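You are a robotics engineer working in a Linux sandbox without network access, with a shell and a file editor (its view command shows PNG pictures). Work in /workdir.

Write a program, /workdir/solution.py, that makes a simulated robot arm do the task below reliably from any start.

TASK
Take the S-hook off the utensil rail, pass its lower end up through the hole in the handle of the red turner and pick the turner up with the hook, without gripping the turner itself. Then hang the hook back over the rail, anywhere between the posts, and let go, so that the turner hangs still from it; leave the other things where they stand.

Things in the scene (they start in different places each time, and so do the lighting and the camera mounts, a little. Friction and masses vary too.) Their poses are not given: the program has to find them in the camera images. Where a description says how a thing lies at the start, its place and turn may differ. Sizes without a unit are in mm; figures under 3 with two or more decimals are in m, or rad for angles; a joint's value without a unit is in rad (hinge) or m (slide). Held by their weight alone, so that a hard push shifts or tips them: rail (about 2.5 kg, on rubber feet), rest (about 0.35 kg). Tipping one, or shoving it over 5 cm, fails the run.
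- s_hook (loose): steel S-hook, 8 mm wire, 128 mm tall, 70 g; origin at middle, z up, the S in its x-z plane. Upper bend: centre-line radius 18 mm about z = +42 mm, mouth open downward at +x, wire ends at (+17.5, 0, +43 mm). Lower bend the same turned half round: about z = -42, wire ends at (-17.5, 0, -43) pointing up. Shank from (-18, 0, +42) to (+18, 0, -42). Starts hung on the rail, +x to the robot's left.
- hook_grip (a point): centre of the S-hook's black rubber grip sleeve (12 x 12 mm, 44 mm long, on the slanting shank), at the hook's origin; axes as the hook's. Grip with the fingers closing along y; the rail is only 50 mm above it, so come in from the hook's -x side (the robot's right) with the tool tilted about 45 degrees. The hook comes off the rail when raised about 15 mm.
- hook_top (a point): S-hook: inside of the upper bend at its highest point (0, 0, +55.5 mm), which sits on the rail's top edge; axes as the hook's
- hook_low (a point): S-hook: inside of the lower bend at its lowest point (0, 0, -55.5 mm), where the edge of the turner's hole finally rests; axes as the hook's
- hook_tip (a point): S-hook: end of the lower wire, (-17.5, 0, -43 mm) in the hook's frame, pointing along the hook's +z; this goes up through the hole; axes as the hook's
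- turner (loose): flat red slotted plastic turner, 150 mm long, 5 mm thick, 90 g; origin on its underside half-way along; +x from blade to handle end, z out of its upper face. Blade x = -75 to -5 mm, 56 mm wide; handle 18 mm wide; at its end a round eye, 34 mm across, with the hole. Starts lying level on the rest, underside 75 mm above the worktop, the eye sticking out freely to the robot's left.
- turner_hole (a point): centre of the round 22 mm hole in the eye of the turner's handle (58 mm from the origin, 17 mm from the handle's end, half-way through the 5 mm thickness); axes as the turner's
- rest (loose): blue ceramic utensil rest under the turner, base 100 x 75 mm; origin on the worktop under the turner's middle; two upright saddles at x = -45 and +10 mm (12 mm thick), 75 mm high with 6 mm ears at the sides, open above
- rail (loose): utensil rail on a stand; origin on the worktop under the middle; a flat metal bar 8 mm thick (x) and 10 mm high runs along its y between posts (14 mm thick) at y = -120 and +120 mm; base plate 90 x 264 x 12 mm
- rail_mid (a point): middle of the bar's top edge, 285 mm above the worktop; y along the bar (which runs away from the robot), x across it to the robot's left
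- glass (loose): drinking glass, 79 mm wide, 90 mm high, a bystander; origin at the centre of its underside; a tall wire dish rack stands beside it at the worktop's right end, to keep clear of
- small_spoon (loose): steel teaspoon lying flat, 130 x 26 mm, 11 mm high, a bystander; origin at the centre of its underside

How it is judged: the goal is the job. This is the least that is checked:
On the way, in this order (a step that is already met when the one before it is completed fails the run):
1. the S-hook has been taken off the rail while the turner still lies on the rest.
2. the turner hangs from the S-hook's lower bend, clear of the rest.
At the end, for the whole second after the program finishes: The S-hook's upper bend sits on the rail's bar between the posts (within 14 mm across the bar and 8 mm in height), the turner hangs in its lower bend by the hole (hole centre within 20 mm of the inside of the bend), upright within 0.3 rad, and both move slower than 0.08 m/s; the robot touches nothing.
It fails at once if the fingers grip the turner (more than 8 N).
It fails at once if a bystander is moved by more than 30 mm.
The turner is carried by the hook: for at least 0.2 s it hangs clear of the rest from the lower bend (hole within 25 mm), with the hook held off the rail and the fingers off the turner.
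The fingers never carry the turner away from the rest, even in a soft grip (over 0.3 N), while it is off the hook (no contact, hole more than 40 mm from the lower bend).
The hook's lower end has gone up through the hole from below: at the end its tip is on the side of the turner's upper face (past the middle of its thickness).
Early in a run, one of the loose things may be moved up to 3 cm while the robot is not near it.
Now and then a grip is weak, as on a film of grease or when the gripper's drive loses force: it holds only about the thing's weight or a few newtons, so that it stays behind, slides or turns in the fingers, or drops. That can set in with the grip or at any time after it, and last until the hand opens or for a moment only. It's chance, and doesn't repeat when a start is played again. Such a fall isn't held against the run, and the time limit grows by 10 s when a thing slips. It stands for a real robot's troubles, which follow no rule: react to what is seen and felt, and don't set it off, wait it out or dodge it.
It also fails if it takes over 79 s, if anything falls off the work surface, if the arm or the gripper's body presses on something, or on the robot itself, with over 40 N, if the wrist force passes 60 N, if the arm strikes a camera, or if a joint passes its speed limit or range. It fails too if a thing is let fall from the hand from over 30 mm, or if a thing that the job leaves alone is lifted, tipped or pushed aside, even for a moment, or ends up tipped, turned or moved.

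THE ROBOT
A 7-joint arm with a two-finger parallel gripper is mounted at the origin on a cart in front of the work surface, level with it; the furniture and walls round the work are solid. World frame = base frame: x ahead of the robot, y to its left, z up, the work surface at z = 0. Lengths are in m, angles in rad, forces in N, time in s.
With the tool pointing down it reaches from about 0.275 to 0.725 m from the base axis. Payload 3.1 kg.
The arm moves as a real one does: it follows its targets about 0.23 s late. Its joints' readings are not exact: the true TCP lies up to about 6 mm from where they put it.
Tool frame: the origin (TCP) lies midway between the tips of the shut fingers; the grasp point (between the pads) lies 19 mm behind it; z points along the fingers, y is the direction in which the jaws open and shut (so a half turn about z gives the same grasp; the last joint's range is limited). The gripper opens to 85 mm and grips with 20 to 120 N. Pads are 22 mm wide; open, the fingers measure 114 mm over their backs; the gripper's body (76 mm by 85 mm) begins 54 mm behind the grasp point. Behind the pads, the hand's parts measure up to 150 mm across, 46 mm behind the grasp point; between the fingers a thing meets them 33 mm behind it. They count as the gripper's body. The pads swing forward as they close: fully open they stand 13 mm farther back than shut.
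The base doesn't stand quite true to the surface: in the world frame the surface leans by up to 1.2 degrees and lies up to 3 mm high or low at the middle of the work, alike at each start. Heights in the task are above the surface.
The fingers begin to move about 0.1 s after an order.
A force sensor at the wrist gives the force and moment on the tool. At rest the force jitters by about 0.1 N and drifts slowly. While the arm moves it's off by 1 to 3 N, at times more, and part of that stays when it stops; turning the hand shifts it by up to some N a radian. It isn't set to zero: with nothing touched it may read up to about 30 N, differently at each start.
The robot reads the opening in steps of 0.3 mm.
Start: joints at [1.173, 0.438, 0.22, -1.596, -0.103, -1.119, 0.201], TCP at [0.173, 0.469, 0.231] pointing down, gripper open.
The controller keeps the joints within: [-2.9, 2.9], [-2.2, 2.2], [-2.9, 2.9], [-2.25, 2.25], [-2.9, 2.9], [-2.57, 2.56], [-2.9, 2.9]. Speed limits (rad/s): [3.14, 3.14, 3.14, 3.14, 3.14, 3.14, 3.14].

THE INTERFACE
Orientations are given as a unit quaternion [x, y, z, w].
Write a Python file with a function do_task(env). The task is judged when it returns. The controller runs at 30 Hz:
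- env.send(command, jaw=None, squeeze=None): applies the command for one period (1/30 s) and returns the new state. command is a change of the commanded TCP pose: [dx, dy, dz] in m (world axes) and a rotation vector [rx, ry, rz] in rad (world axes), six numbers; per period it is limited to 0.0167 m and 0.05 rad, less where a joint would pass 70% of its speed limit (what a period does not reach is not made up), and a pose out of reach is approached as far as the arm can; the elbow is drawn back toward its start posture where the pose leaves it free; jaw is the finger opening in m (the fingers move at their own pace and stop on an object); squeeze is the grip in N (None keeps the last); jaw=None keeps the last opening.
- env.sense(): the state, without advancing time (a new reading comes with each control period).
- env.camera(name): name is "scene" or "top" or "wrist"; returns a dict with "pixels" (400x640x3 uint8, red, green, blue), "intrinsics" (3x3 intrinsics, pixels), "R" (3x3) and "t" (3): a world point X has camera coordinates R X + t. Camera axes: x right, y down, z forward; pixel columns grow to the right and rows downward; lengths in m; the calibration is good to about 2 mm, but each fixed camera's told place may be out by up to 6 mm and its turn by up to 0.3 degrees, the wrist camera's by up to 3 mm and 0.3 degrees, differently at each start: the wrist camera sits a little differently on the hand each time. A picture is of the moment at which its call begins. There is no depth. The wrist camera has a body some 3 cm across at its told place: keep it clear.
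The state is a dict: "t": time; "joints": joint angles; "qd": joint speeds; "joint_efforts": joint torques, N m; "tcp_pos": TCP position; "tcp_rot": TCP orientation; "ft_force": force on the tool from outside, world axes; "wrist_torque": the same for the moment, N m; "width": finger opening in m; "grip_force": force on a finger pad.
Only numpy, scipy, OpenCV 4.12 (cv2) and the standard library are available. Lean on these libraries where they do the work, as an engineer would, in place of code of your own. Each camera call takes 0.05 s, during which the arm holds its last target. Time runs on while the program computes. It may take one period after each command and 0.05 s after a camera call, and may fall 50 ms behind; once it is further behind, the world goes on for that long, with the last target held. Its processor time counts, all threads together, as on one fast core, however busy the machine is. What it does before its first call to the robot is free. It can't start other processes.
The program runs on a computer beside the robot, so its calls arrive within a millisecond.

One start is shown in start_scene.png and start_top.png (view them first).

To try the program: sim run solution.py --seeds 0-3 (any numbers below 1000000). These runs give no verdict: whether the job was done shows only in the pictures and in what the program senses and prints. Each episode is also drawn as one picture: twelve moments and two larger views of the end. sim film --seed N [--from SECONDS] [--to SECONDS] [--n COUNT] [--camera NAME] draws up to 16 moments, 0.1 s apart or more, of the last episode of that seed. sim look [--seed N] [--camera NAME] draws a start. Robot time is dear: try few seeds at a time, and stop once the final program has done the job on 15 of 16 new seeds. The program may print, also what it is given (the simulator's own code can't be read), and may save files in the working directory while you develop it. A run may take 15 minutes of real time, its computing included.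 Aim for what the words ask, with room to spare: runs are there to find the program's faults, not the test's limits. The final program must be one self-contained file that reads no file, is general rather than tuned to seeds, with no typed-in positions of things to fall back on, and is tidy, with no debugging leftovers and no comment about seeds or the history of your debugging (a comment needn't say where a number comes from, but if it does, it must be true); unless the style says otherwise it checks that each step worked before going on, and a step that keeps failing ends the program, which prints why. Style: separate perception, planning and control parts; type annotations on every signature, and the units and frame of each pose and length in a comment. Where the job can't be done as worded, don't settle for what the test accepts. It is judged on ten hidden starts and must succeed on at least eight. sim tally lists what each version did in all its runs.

```bash
cd /workdir; ls -la; sim --help; nproc; python3 --version
```

View /workdir/start_scene.png

View /workdir/start_top.png

```text
total 700
drwxr-xr-x  3 agent agent   4096 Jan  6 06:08 .
drwxr-xr-x 23 root  root    4096 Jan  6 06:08 ..
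drwxr-xr-x  2 agent agent   4096 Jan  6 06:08 pics
-rw-r--r--  1 agent agent 324621 Jan  1  1970 start_scene.png
-rw-r--r--  1 agent agent 373192 Jan  1  1970 start_top.png
usage: sim [-h] {run,look,film,tally} ...

positional arguments:
  {run,look,film,tally}

options:
  -h, --help            show this help message and exit
4
Python 3.13.15
```

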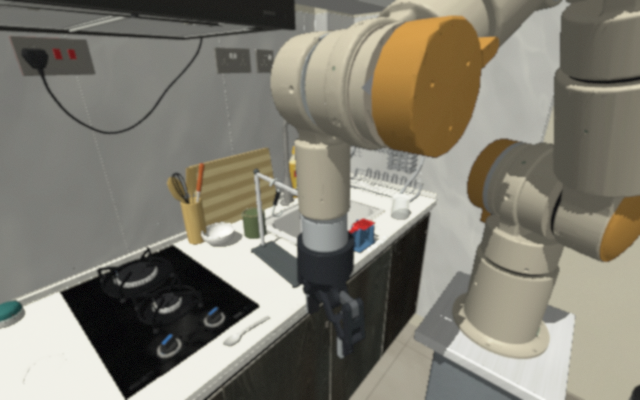

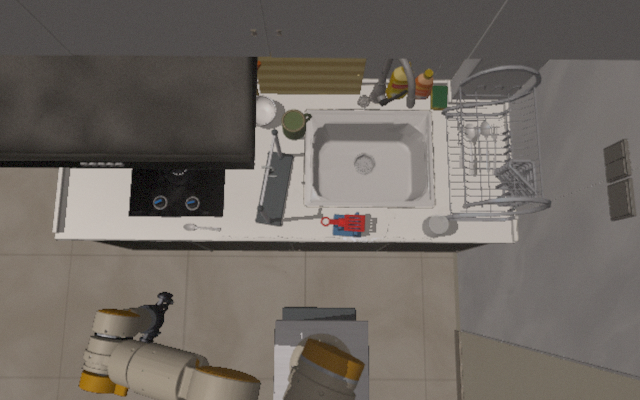

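```bash
cd /workdir; for c in run look film tally; do sim $c --help; done; ls pics; sim tally; python3 -c "import cv2,scipy,numpy;print(cv2.__version__,scipy.__version__,numpy.__version__)"; python3 -c "import matplotlib"
```

```text
usage: sim run [-h] [--seeds SEEDS] [--film] program

positional arguments:
  program

options:
  -h, --help     show this help message and exit
  --seeds SEEDS
  --film
usage: sim look [-h] [--seed SEED] [--camera CAMERA]

options:
  -h, --help       show this help message and exit
  --seed SEED
  --camera CAMERA
usage: sim film [-h] [--seed SEED] [--from START] [--to STOP] [--n N]
                [--camera CAMERA]

options:
  -h, --help       show this help message and exit
  --seed SEED
  --from START
  --to STOP
  --n N
  --camera CAMERA
usage: sim tally [-h] [program]

positional arguments:
  program

options:
  -h, --help  show this help message and exit
no runs yet
4.12.0 1.16.1 2.3.5
Traceback (most recent call last):
  File "<string>", line 1, in <module>
    import matplotlib
ModuleNotFoundError: No module named 'matplotlib'
```

```bash
cd /workdir; cat > probe.py <<'E'
import numpy as np, cv2, pickle, time
def do_task(env):
    s=env.sense(); print(s)
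    out={'s':s}
    for n in ('scene','top','wrist'):
        c=env.camera(n); out[n]=c
        print(n,c['intrinsics'],c['R'],c['t'],-c['R'].T@c['t'])
    pickle.dump(out,open('probe_%d.pkl'%int(time.time()*1000),'wb'))
E
time sim run probe.py --seeds 0; for s in 1 2 3 4; do sim look --seed $s --camera top; done; ls . pics
```

```text
seed 0: ran (1.45 s)
  peaks (forces smoothed over 0.04 s; joint_speed as a share of its limit): {'wrist_N': 0.3, 'joint_speed': 0.0}
  printed:
    {'t': 0.0, 'joints': array([ 1.17323692,  0.4453078 ,  0.22056999, -1.59596438, -0.10174645,
           -1.11931419,  0.20130258]), 'qd': array([-0.00735106, -0.00307381, -0.00709069,  0.00200615, -0.00202966,
            0.00073133,  0.0001388 ]), 'joint_efforts': array([ 6.58846393e-01, -6.37058187e+01, -3.28733634e+00,  3.06675547e+01,
           -1.78247954e+00, -9.44774440e-02,  1.42226834e-02]), 'tcp_pos': array([0.1720912 , 0.46822237, 0.22740452]), 'tcp_rot': array([ 0.82044449,  0.57171223, -0.00368164,  0.00155204]), 'ft_force': array([  6.95664378,  13.39918792, -22.44545825]), 'wrist_torque': array([ 0.33903885, -0.42297244, -0.14967161]), 'grip_force': 0.0, 'width': 0.085536}
    scene [[311.02278255   0.         322.13099955]
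     [  0.         311.02278255 197.75966361]
     [  0.           0.           1.        ]] [[-0.78785857 -0.61456366 -0.03987951]
     [-0.21613046  0.33654918 -0.91652729]
     [ 0.57668578 -0.71347471 -0.39797909]] [0.42525504 0.27438271 0.7544381 ] [-0.04073043  0.70727552  0.56868879]
    top [[506.0740877    0.         315.81162754]
     [  0.         506.0740877  194.14383453]
     [  0.           0.           1.        ]] [[ 0.00260842 -0.99997322 -0.0068384 ]
     [-0.97931273 -0.00117075 -0.2023492 ]
     [ 0.20233578  0.00722475 -0.97928956]] [0.03320344 0.58708708 1.67112833] [0.23672619 0.0218164  1.75554218]
    wrist [[400.41497102   0.         319.13522263]
     [  0.         400.41497102 200.12401904]
     [  0.           0.           1.        ]] [[ 0.93782736 -0.34709824 -0.00162573]
     [-0.32727681 -0.88581255  0.32897722]
     [-0.11562751 -0.30799178 -0.94433646]] [-0.00933226  0.42976552  0.54094042] [0.21195193 0.54405768 0.36943152]
1 run
picture: /workdir/pics/look_1.png
picture: /workdir/pics/look_2.png
picture: /workdir/pics/look_3.png
picture: /workdir/pics/look_4.png
.:
pics
probe.py
probe_1799215731894.pkl
start_scene.png
start_top.png

pics:
look_1.png
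look_2.png
look_3.png
look_4.png

real	0m14.745s
user	0m0.045s
sys	0m0.024s
```

```bash
cd /workdir; python3 -c "
import cv2,numpy as np
ims=[cv2.imread(f'pics/look_{i}.png') for i in (1,2,3,4)]
print(ims[0].shape)
ims=[cv2.resize(i[90:270,170:490],None,fx=2.5,fy=2.5,interpolation=cv2.INTER_CUBIC) for i in ims]
cv2.imwrite('v.png',np.vstack([np.hstack(ims[:2]),np.hstack(ims[2:])]))
import pickle,glob
d=pickle.load(open(glob.glob('probe_*.pkl')[0],'rb'))
cv2.imwrite('w.png',np.hstack([d[n]['pixels'][...,::-1] for n in ('scene','wrist')]))
"
```

View /workdir/v.png

View /workdir/w.png

```text
(400, 640, 3)
```

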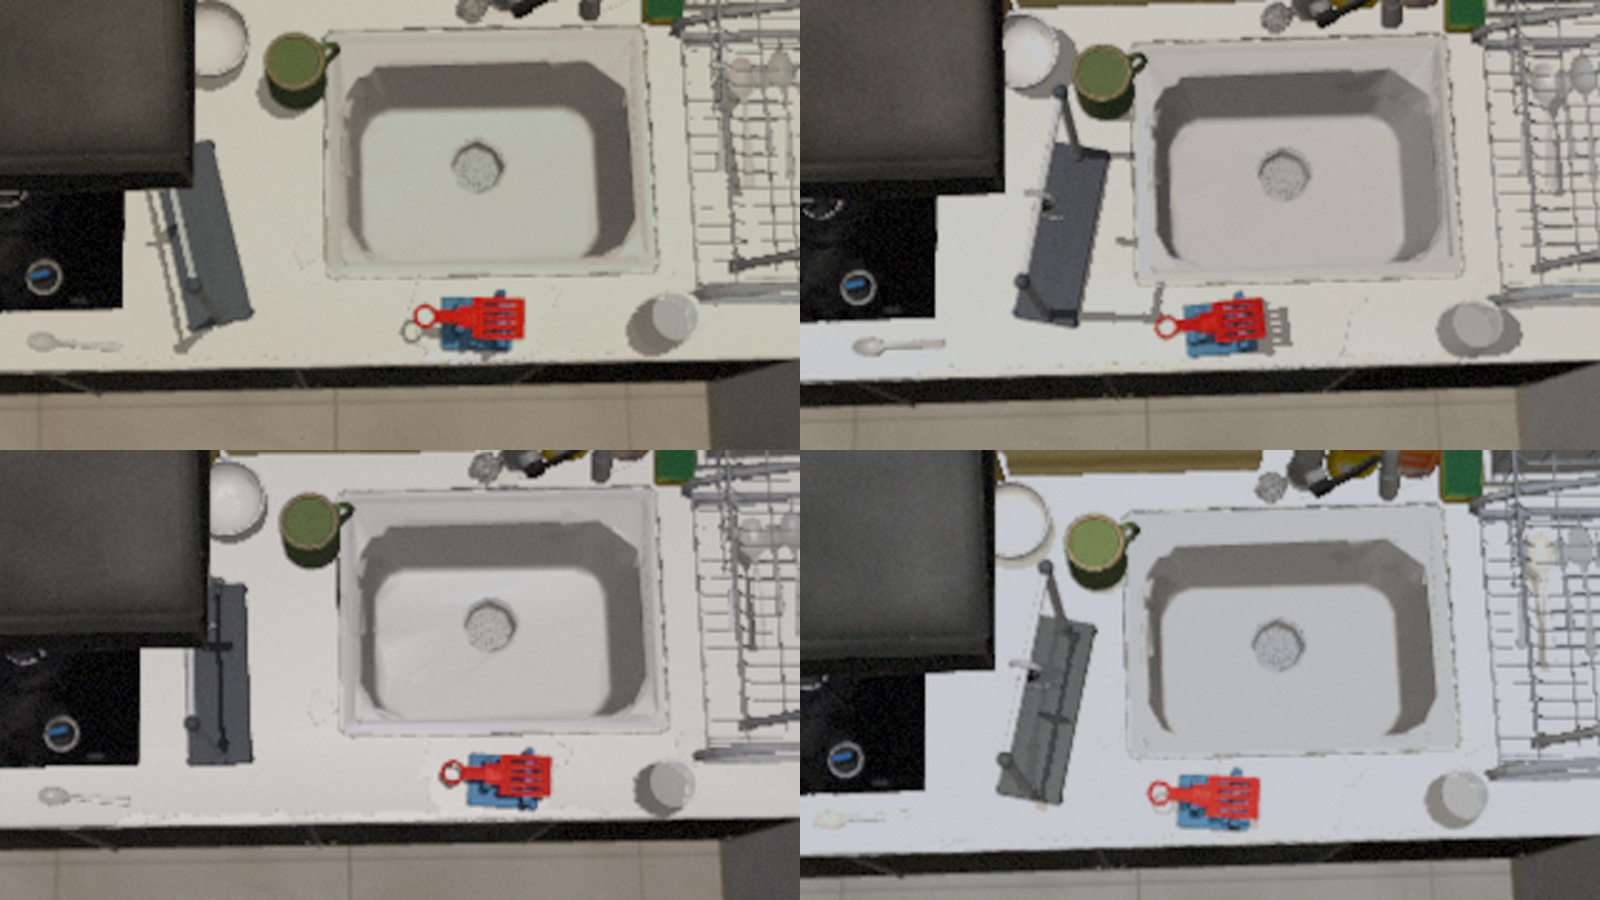

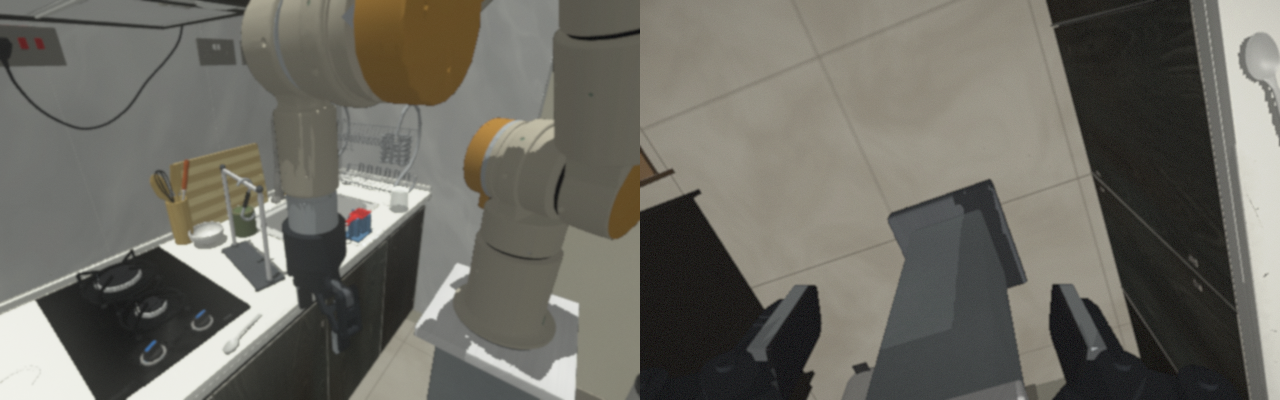

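```bash
cd /workdir; mkdir -p data; cat > util.py <<'E'
import numpy as np, cv2, pickle
from scipy.spatial.transform import Rotation as Rot
def back(c,uv,z):
    o=-c['R'].T@c['t']; d=c['R'].T@np.linalg.solve(c['intrinsics'],[uv[0],uv[1],1.]); return o+d*(z-o[2])/d[2]
def proj(c,X):
    p=(np.atleast_2d(X)@c['R'].T+c['t'])@c['intrinsics'].T; return p[:,:2]/p[:,2:]
def grid(ims,n,path='v.png',s=1):
    ims=[cv2.resize(i,None,fx=s,fy=s,interpolation=cv2.INTER_CUBIC) for i in ims]
    while len(ims)%n: ims.append(ims[0]*0)
    cv2.imwrite(path,np.vstack([np.hstack(ims[i:i+n]) for i in range(0,len(ims),n)])[...,::-1])
E
python3 -c "
from util import *
import glob
d=pickle.load(open(glob.glob('probe_*.pkl')[0],'rb'))
grid([d['top']['pixels'][100:260,200:440]],1,s=5)
"
```

View /workdir/v.png

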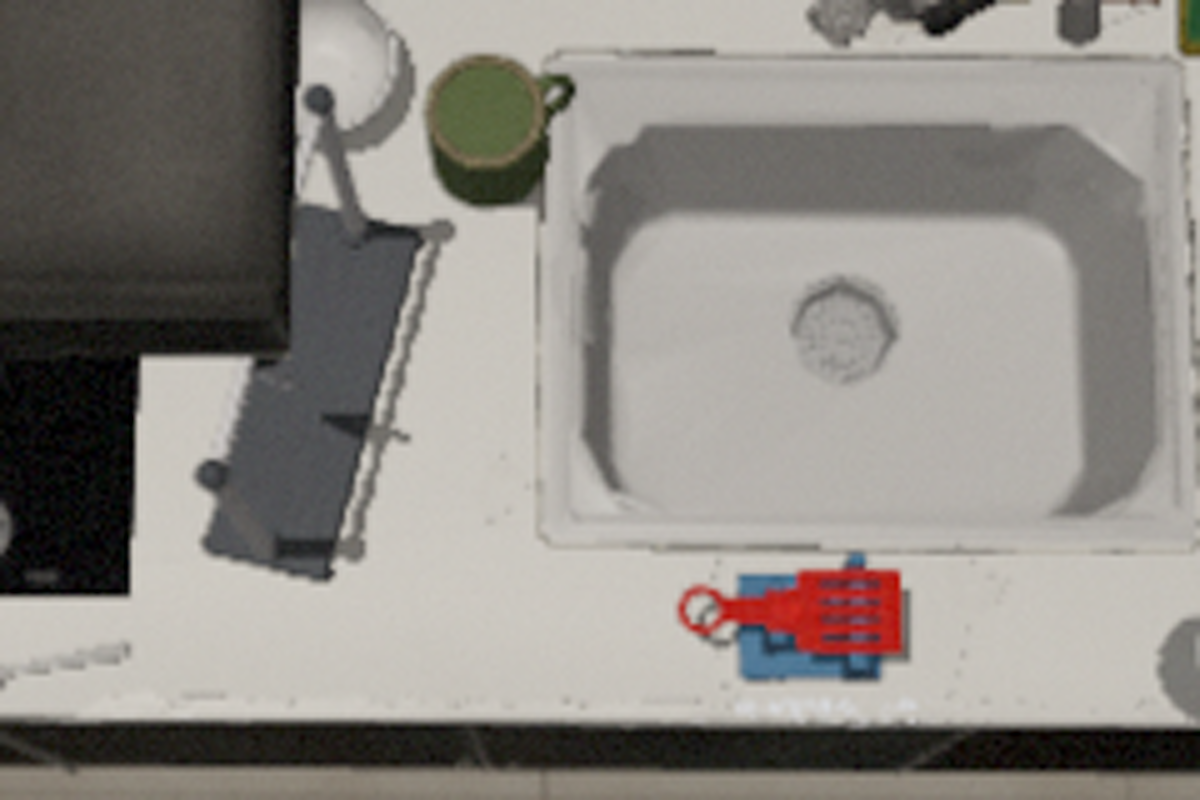

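```bash
cd /workdir; python3 -c "
from util import *
import glob
d=pickle.load(open(glob.glob('probe_*.pkl')[0],'rb'))
c=d['top']
f=lambda u,v,z: print(back(c,(200+u/5-.4,100+v/5-.4),z).round(3))
f(318,98,.29);f(212,473,.29);f(270,380,.26);f(702,608,.078);f(900,610,.078);f(205,545,.012);f(330,577,.012);f(540,545,0);f(540,720,0);f(480,110,.09)
"
cat > explore.py <<'E'
import numpy as np, cv2, pickle, time
from scipy.spatial.transform import Rotation as Rot
def tool(yaw,tilt):
    # tool z heads along azimuth yaw, tilt from straight down; camera below
    h=np.array([np.cos(yaw),np.sin(yaw),0]); z=h*np.sin(tilt)+[0,0,-np.cos(tilt)]
    x=-h*np.cos(tilt)+[0,0,-np.sin(tilt)]
    return Rot.from_matrix(np.c_[x,np.cross(z,x),z])
def do_task(env):
    s=env.sense(); log=[]; shots=[]
    P=s['tcp_pos'].copy(); R=Rot.from_quat(s['tcp_rot'])
    def go(p,r,v=.25,w=.9):
        nonlocal P,R
        dp=np.array(p)-P; dr=(r*R.inv()).as_rotvec()
        n=int(30*1.5*max(np.linalg.norm(dp)/v,np.linalg.norm(dr)/w))+2
        u=np.linspace(0,1,n+1); u=u*u*(3-2*u)
        for a in np.diff(u): log.append(env.send(np.r_[dp*a,dr*a]))
        P=np.array(p);R=r
        for _ in range(14): log.append(env.send(np.zeros(6)))
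        s=log[-1]; print(round(s['t'],2),(s['tcp_pos']-P).round(4),(Rot.from_quat(s['tcp_rot'])*R.inv()).as_rotvec().round(3),s['joints'].round(2),s['ft_force'].round(1))
    def shot(): shots.append({'s':env.sense(),**{n:env.camera(n) for n in ('wrist','scene','top')}})
    d=np.radians
    go([.33,.22,.33],tool(d(170),0));shot()
    go([.40,-.03,.33],tool(d(90),d(10)));shot()
    go([.42,-.02,.30],tool(d(45),d(50)));shot()
    go([.56,-.02,.33],tool(d(78),d(55)));shot()
    go([.57,.07,.28],tool(d(78),d(55)));shot()
    go([.49,.0,.22],tool(d(90),d(50)));shot()
    go([.49,.03,.15],tool(d(90),d(50)));shot()
    pickle.dump((log,shots),open('data/explore.pkl','wb'))
E
time sim run explore.py --seeds 0; python3 -c "
from util import *
log,sh=pickle.load(open('data/explore.pkl','rb'))
grid([s['wrist']['pixels'] for s in sh]+[sh[1]['scene']['pixels'],sh[4]['scene']['pixels']],3)
"; ls pics
```

View /workdir/v.png

```text
[0.773 0.194 0.29 ]
[0.539 0.251 0.29 ]
[0.603 0.222 0.26 ]
[ 0.491 -0.047  0.078]
[ 0.49  -0.179  0.078]
[0.545 0.298 0.012]
[0.522 0.21  0.012]
[0.547 0.064 0.   ]
[0.424 0.063 0.   ]
[0.837 0.105 0.09 ]
seed 0: ran (15.12 s)
  peaks (forces smoothed over 0.04 s; joint_speed as a share of its limit): {'wrist_N': 1.31, 'joint_speed': 0.34}
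  printed:
    2.83 [0.0021 0.0026 0.0052] [ 0.001 -0.01  -0.   ] [ 0.8   0.21 -0.08 -1.61  0.01 -1.31  0.89] [ 14.2   5.3 -22.1]
    5.85 [0.0017 0.0017 0.0032] [-0.006  0.004  0.001] [ 0.01  0.27 -0.13 -1.52  0.21 -1.38  1.41] [  7.   -2.9 -24. ]
    8.23 [0.0011 0.0008 0.0032] [-0.005  0.008  0.002] [-0.62  0.22 -0.08 -1.96  1.01 -1.14  1.12] [  3.    0.8 -28.1]
    9.88 [0.0005 0.001  0.0037] [-0.007  0.003 -0.   ] [-0.75  0.63  0.44 -1.23  0.68 -1.52  1.32] [  5.9   0.4 -29.1]
    11.17 [0.0012 0.0001 0.0042] [-0.007  0.002  0.001] [-0.66  0.62  0.51 -1.43  0.71 -1.27  1.29] [  5.3   0.8 -29.2]
    12.55 [0.0018 0.0013 0.0044] [-0.008  0.     0.   ] [-0.77  0.68  0.53 -1.48  0.51 -1.38  1.1 ] [  7.1   0.5 -28.3]
    13.67 [ 0.0013 -0.0005  0.0048] [-0.008  0.001 -0.   ] [-0.73  0.77  0.53 -1.56  0.5  -1.21  1.04] [  7.    0.3 -28.6]
seed 0 drawn, picture: /workdir/pics/film_2_0.png
1 run
film_2_0.png
look_1.png
look_2.png
look_3.png
look_4.png

real	1m2.892s
user	0m0.060s
sys	0m0.012s
```

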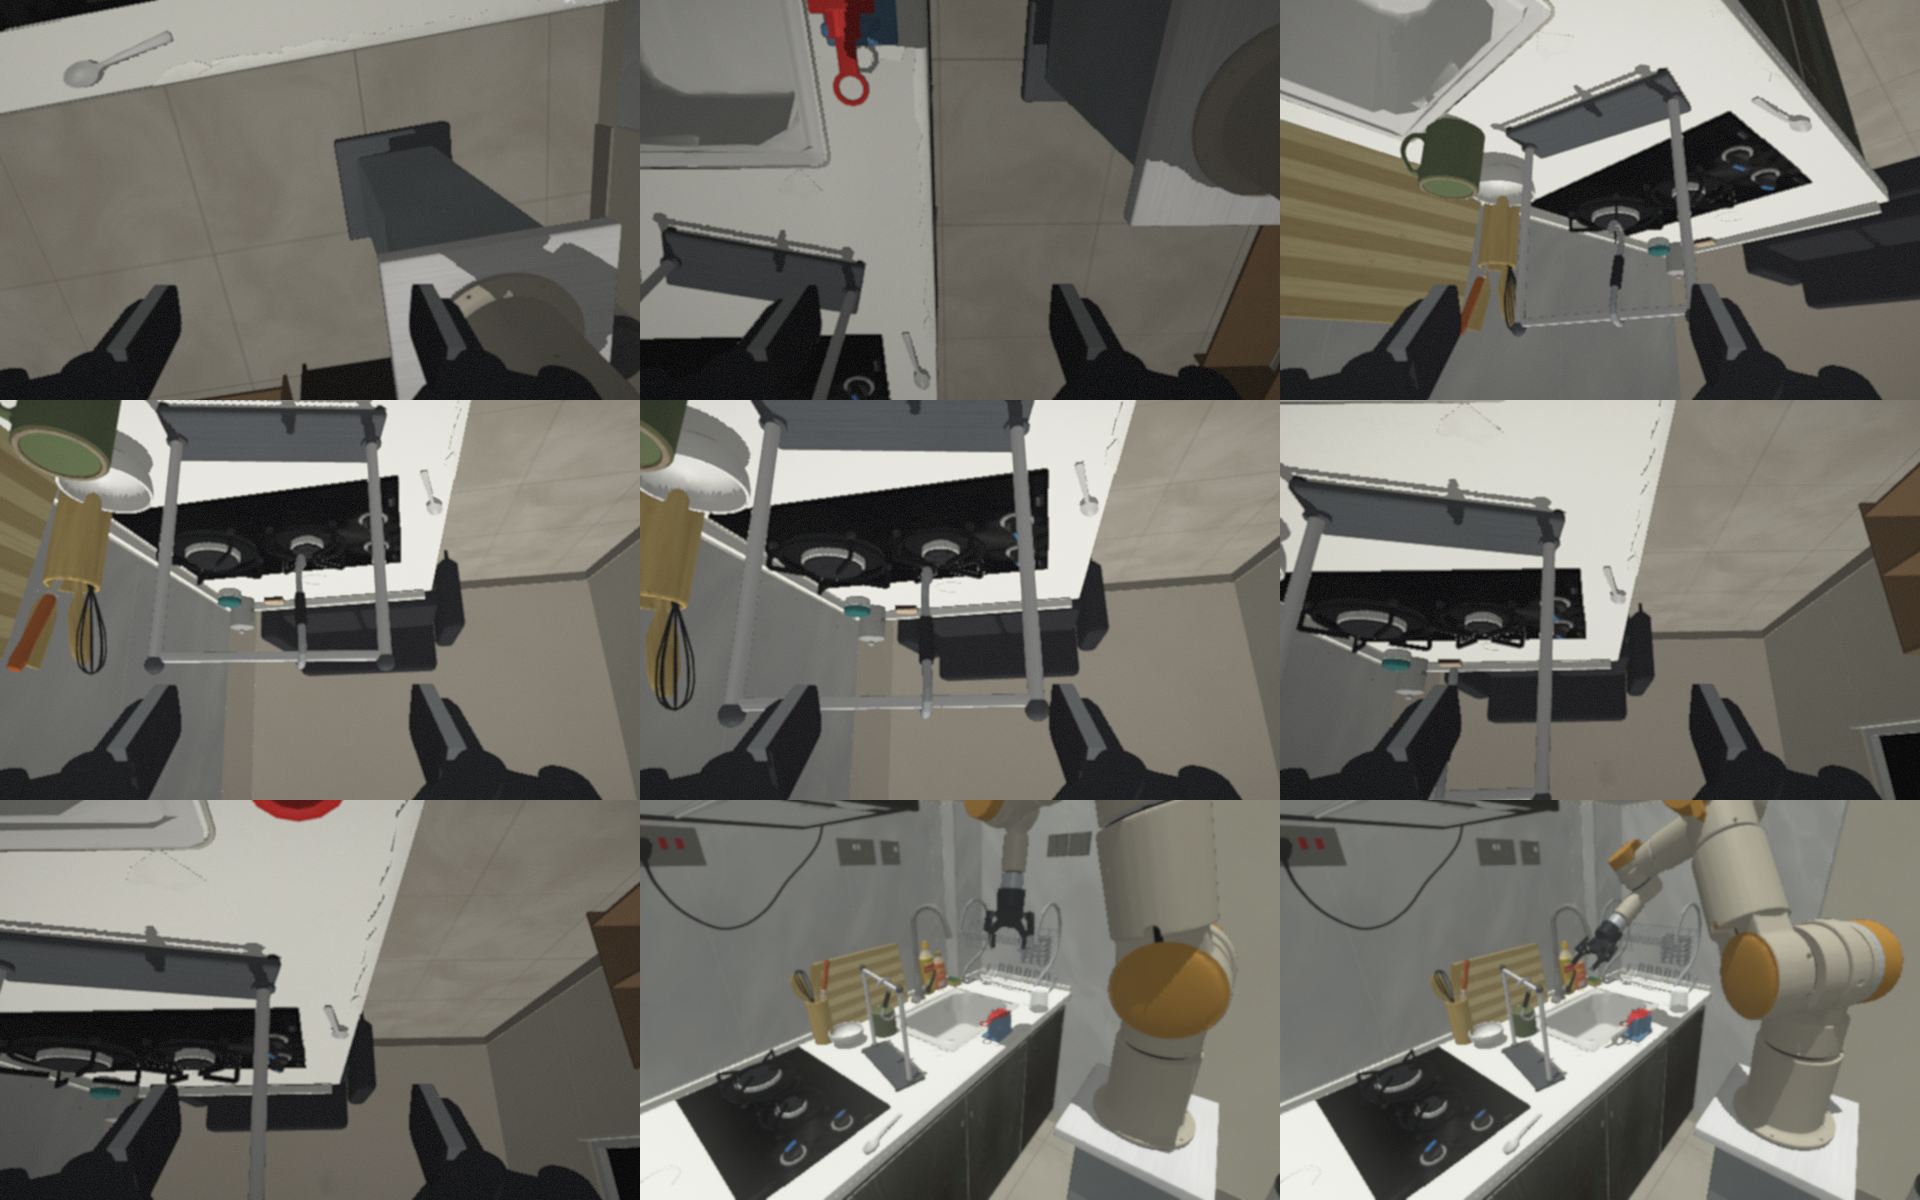

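```bash
cd /workdir; mv probe_*.pkl data/; cat > probe.py <<'E'
import pickle, time
def do_task(env):
    out={n:env.camera(n) for n in ('scene','top','wrist')}; out['s']=env.sense()
    import zlib
    k=zlib.crc32(out['top']['t'].tobytes()); print(k)
    pickle.dump(out,open('data/probe_%d.pkl'%k,'wb'))
E
time sim run probe.py --seeds 1-11 | grep -v peaks | tr '\n' ' '; python3 -c "
from util import *
import glob
ds=[pickle.load(open(f,'rb')) for f in sorted(glob.glob('data/probe_*.pkl'))]
grid([d['top']['pixels'][90:270,190:470] for d in ds],4,s=1.75)
log,sh=pickle.load(open('data/explore.pkl','rb'))
grid([sh[4]['wrist']['pixels'][0:340,70:430],sh[2]['wrist']['pixels'][40:380,150:510]],2,'w.png',s=2.7)
"
```

View /workdir/v.png

View /workdir/w.png

```text
seed 1: ran (1.45 s)   printed:     2087473399 seed 2: ran (1.45 s)   printed:     1896147771 seed 3: ran (1.45 s)   printed:     1116530410 seed 4: ran (1.45 s)   printed:     54799587 seed 5: ran (1.45 s)   printed:     643920553 seed 6: ran (1.45 s)   printed:     1475901182 seed 7: ran (1.45 s)   printed:     2981603511 seed 8: ran (1.45 s)   printed:     3608649129 seed 9: ran (1.45 s)   printed:     1192465052 seed 10: ran (1.45 s)   printed:     902550679 seed 11: ran (1.45 s)   printed:     160534280 11 run 

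real	0m25.545s
user	0m0.063s
sys	0m0.019s
```

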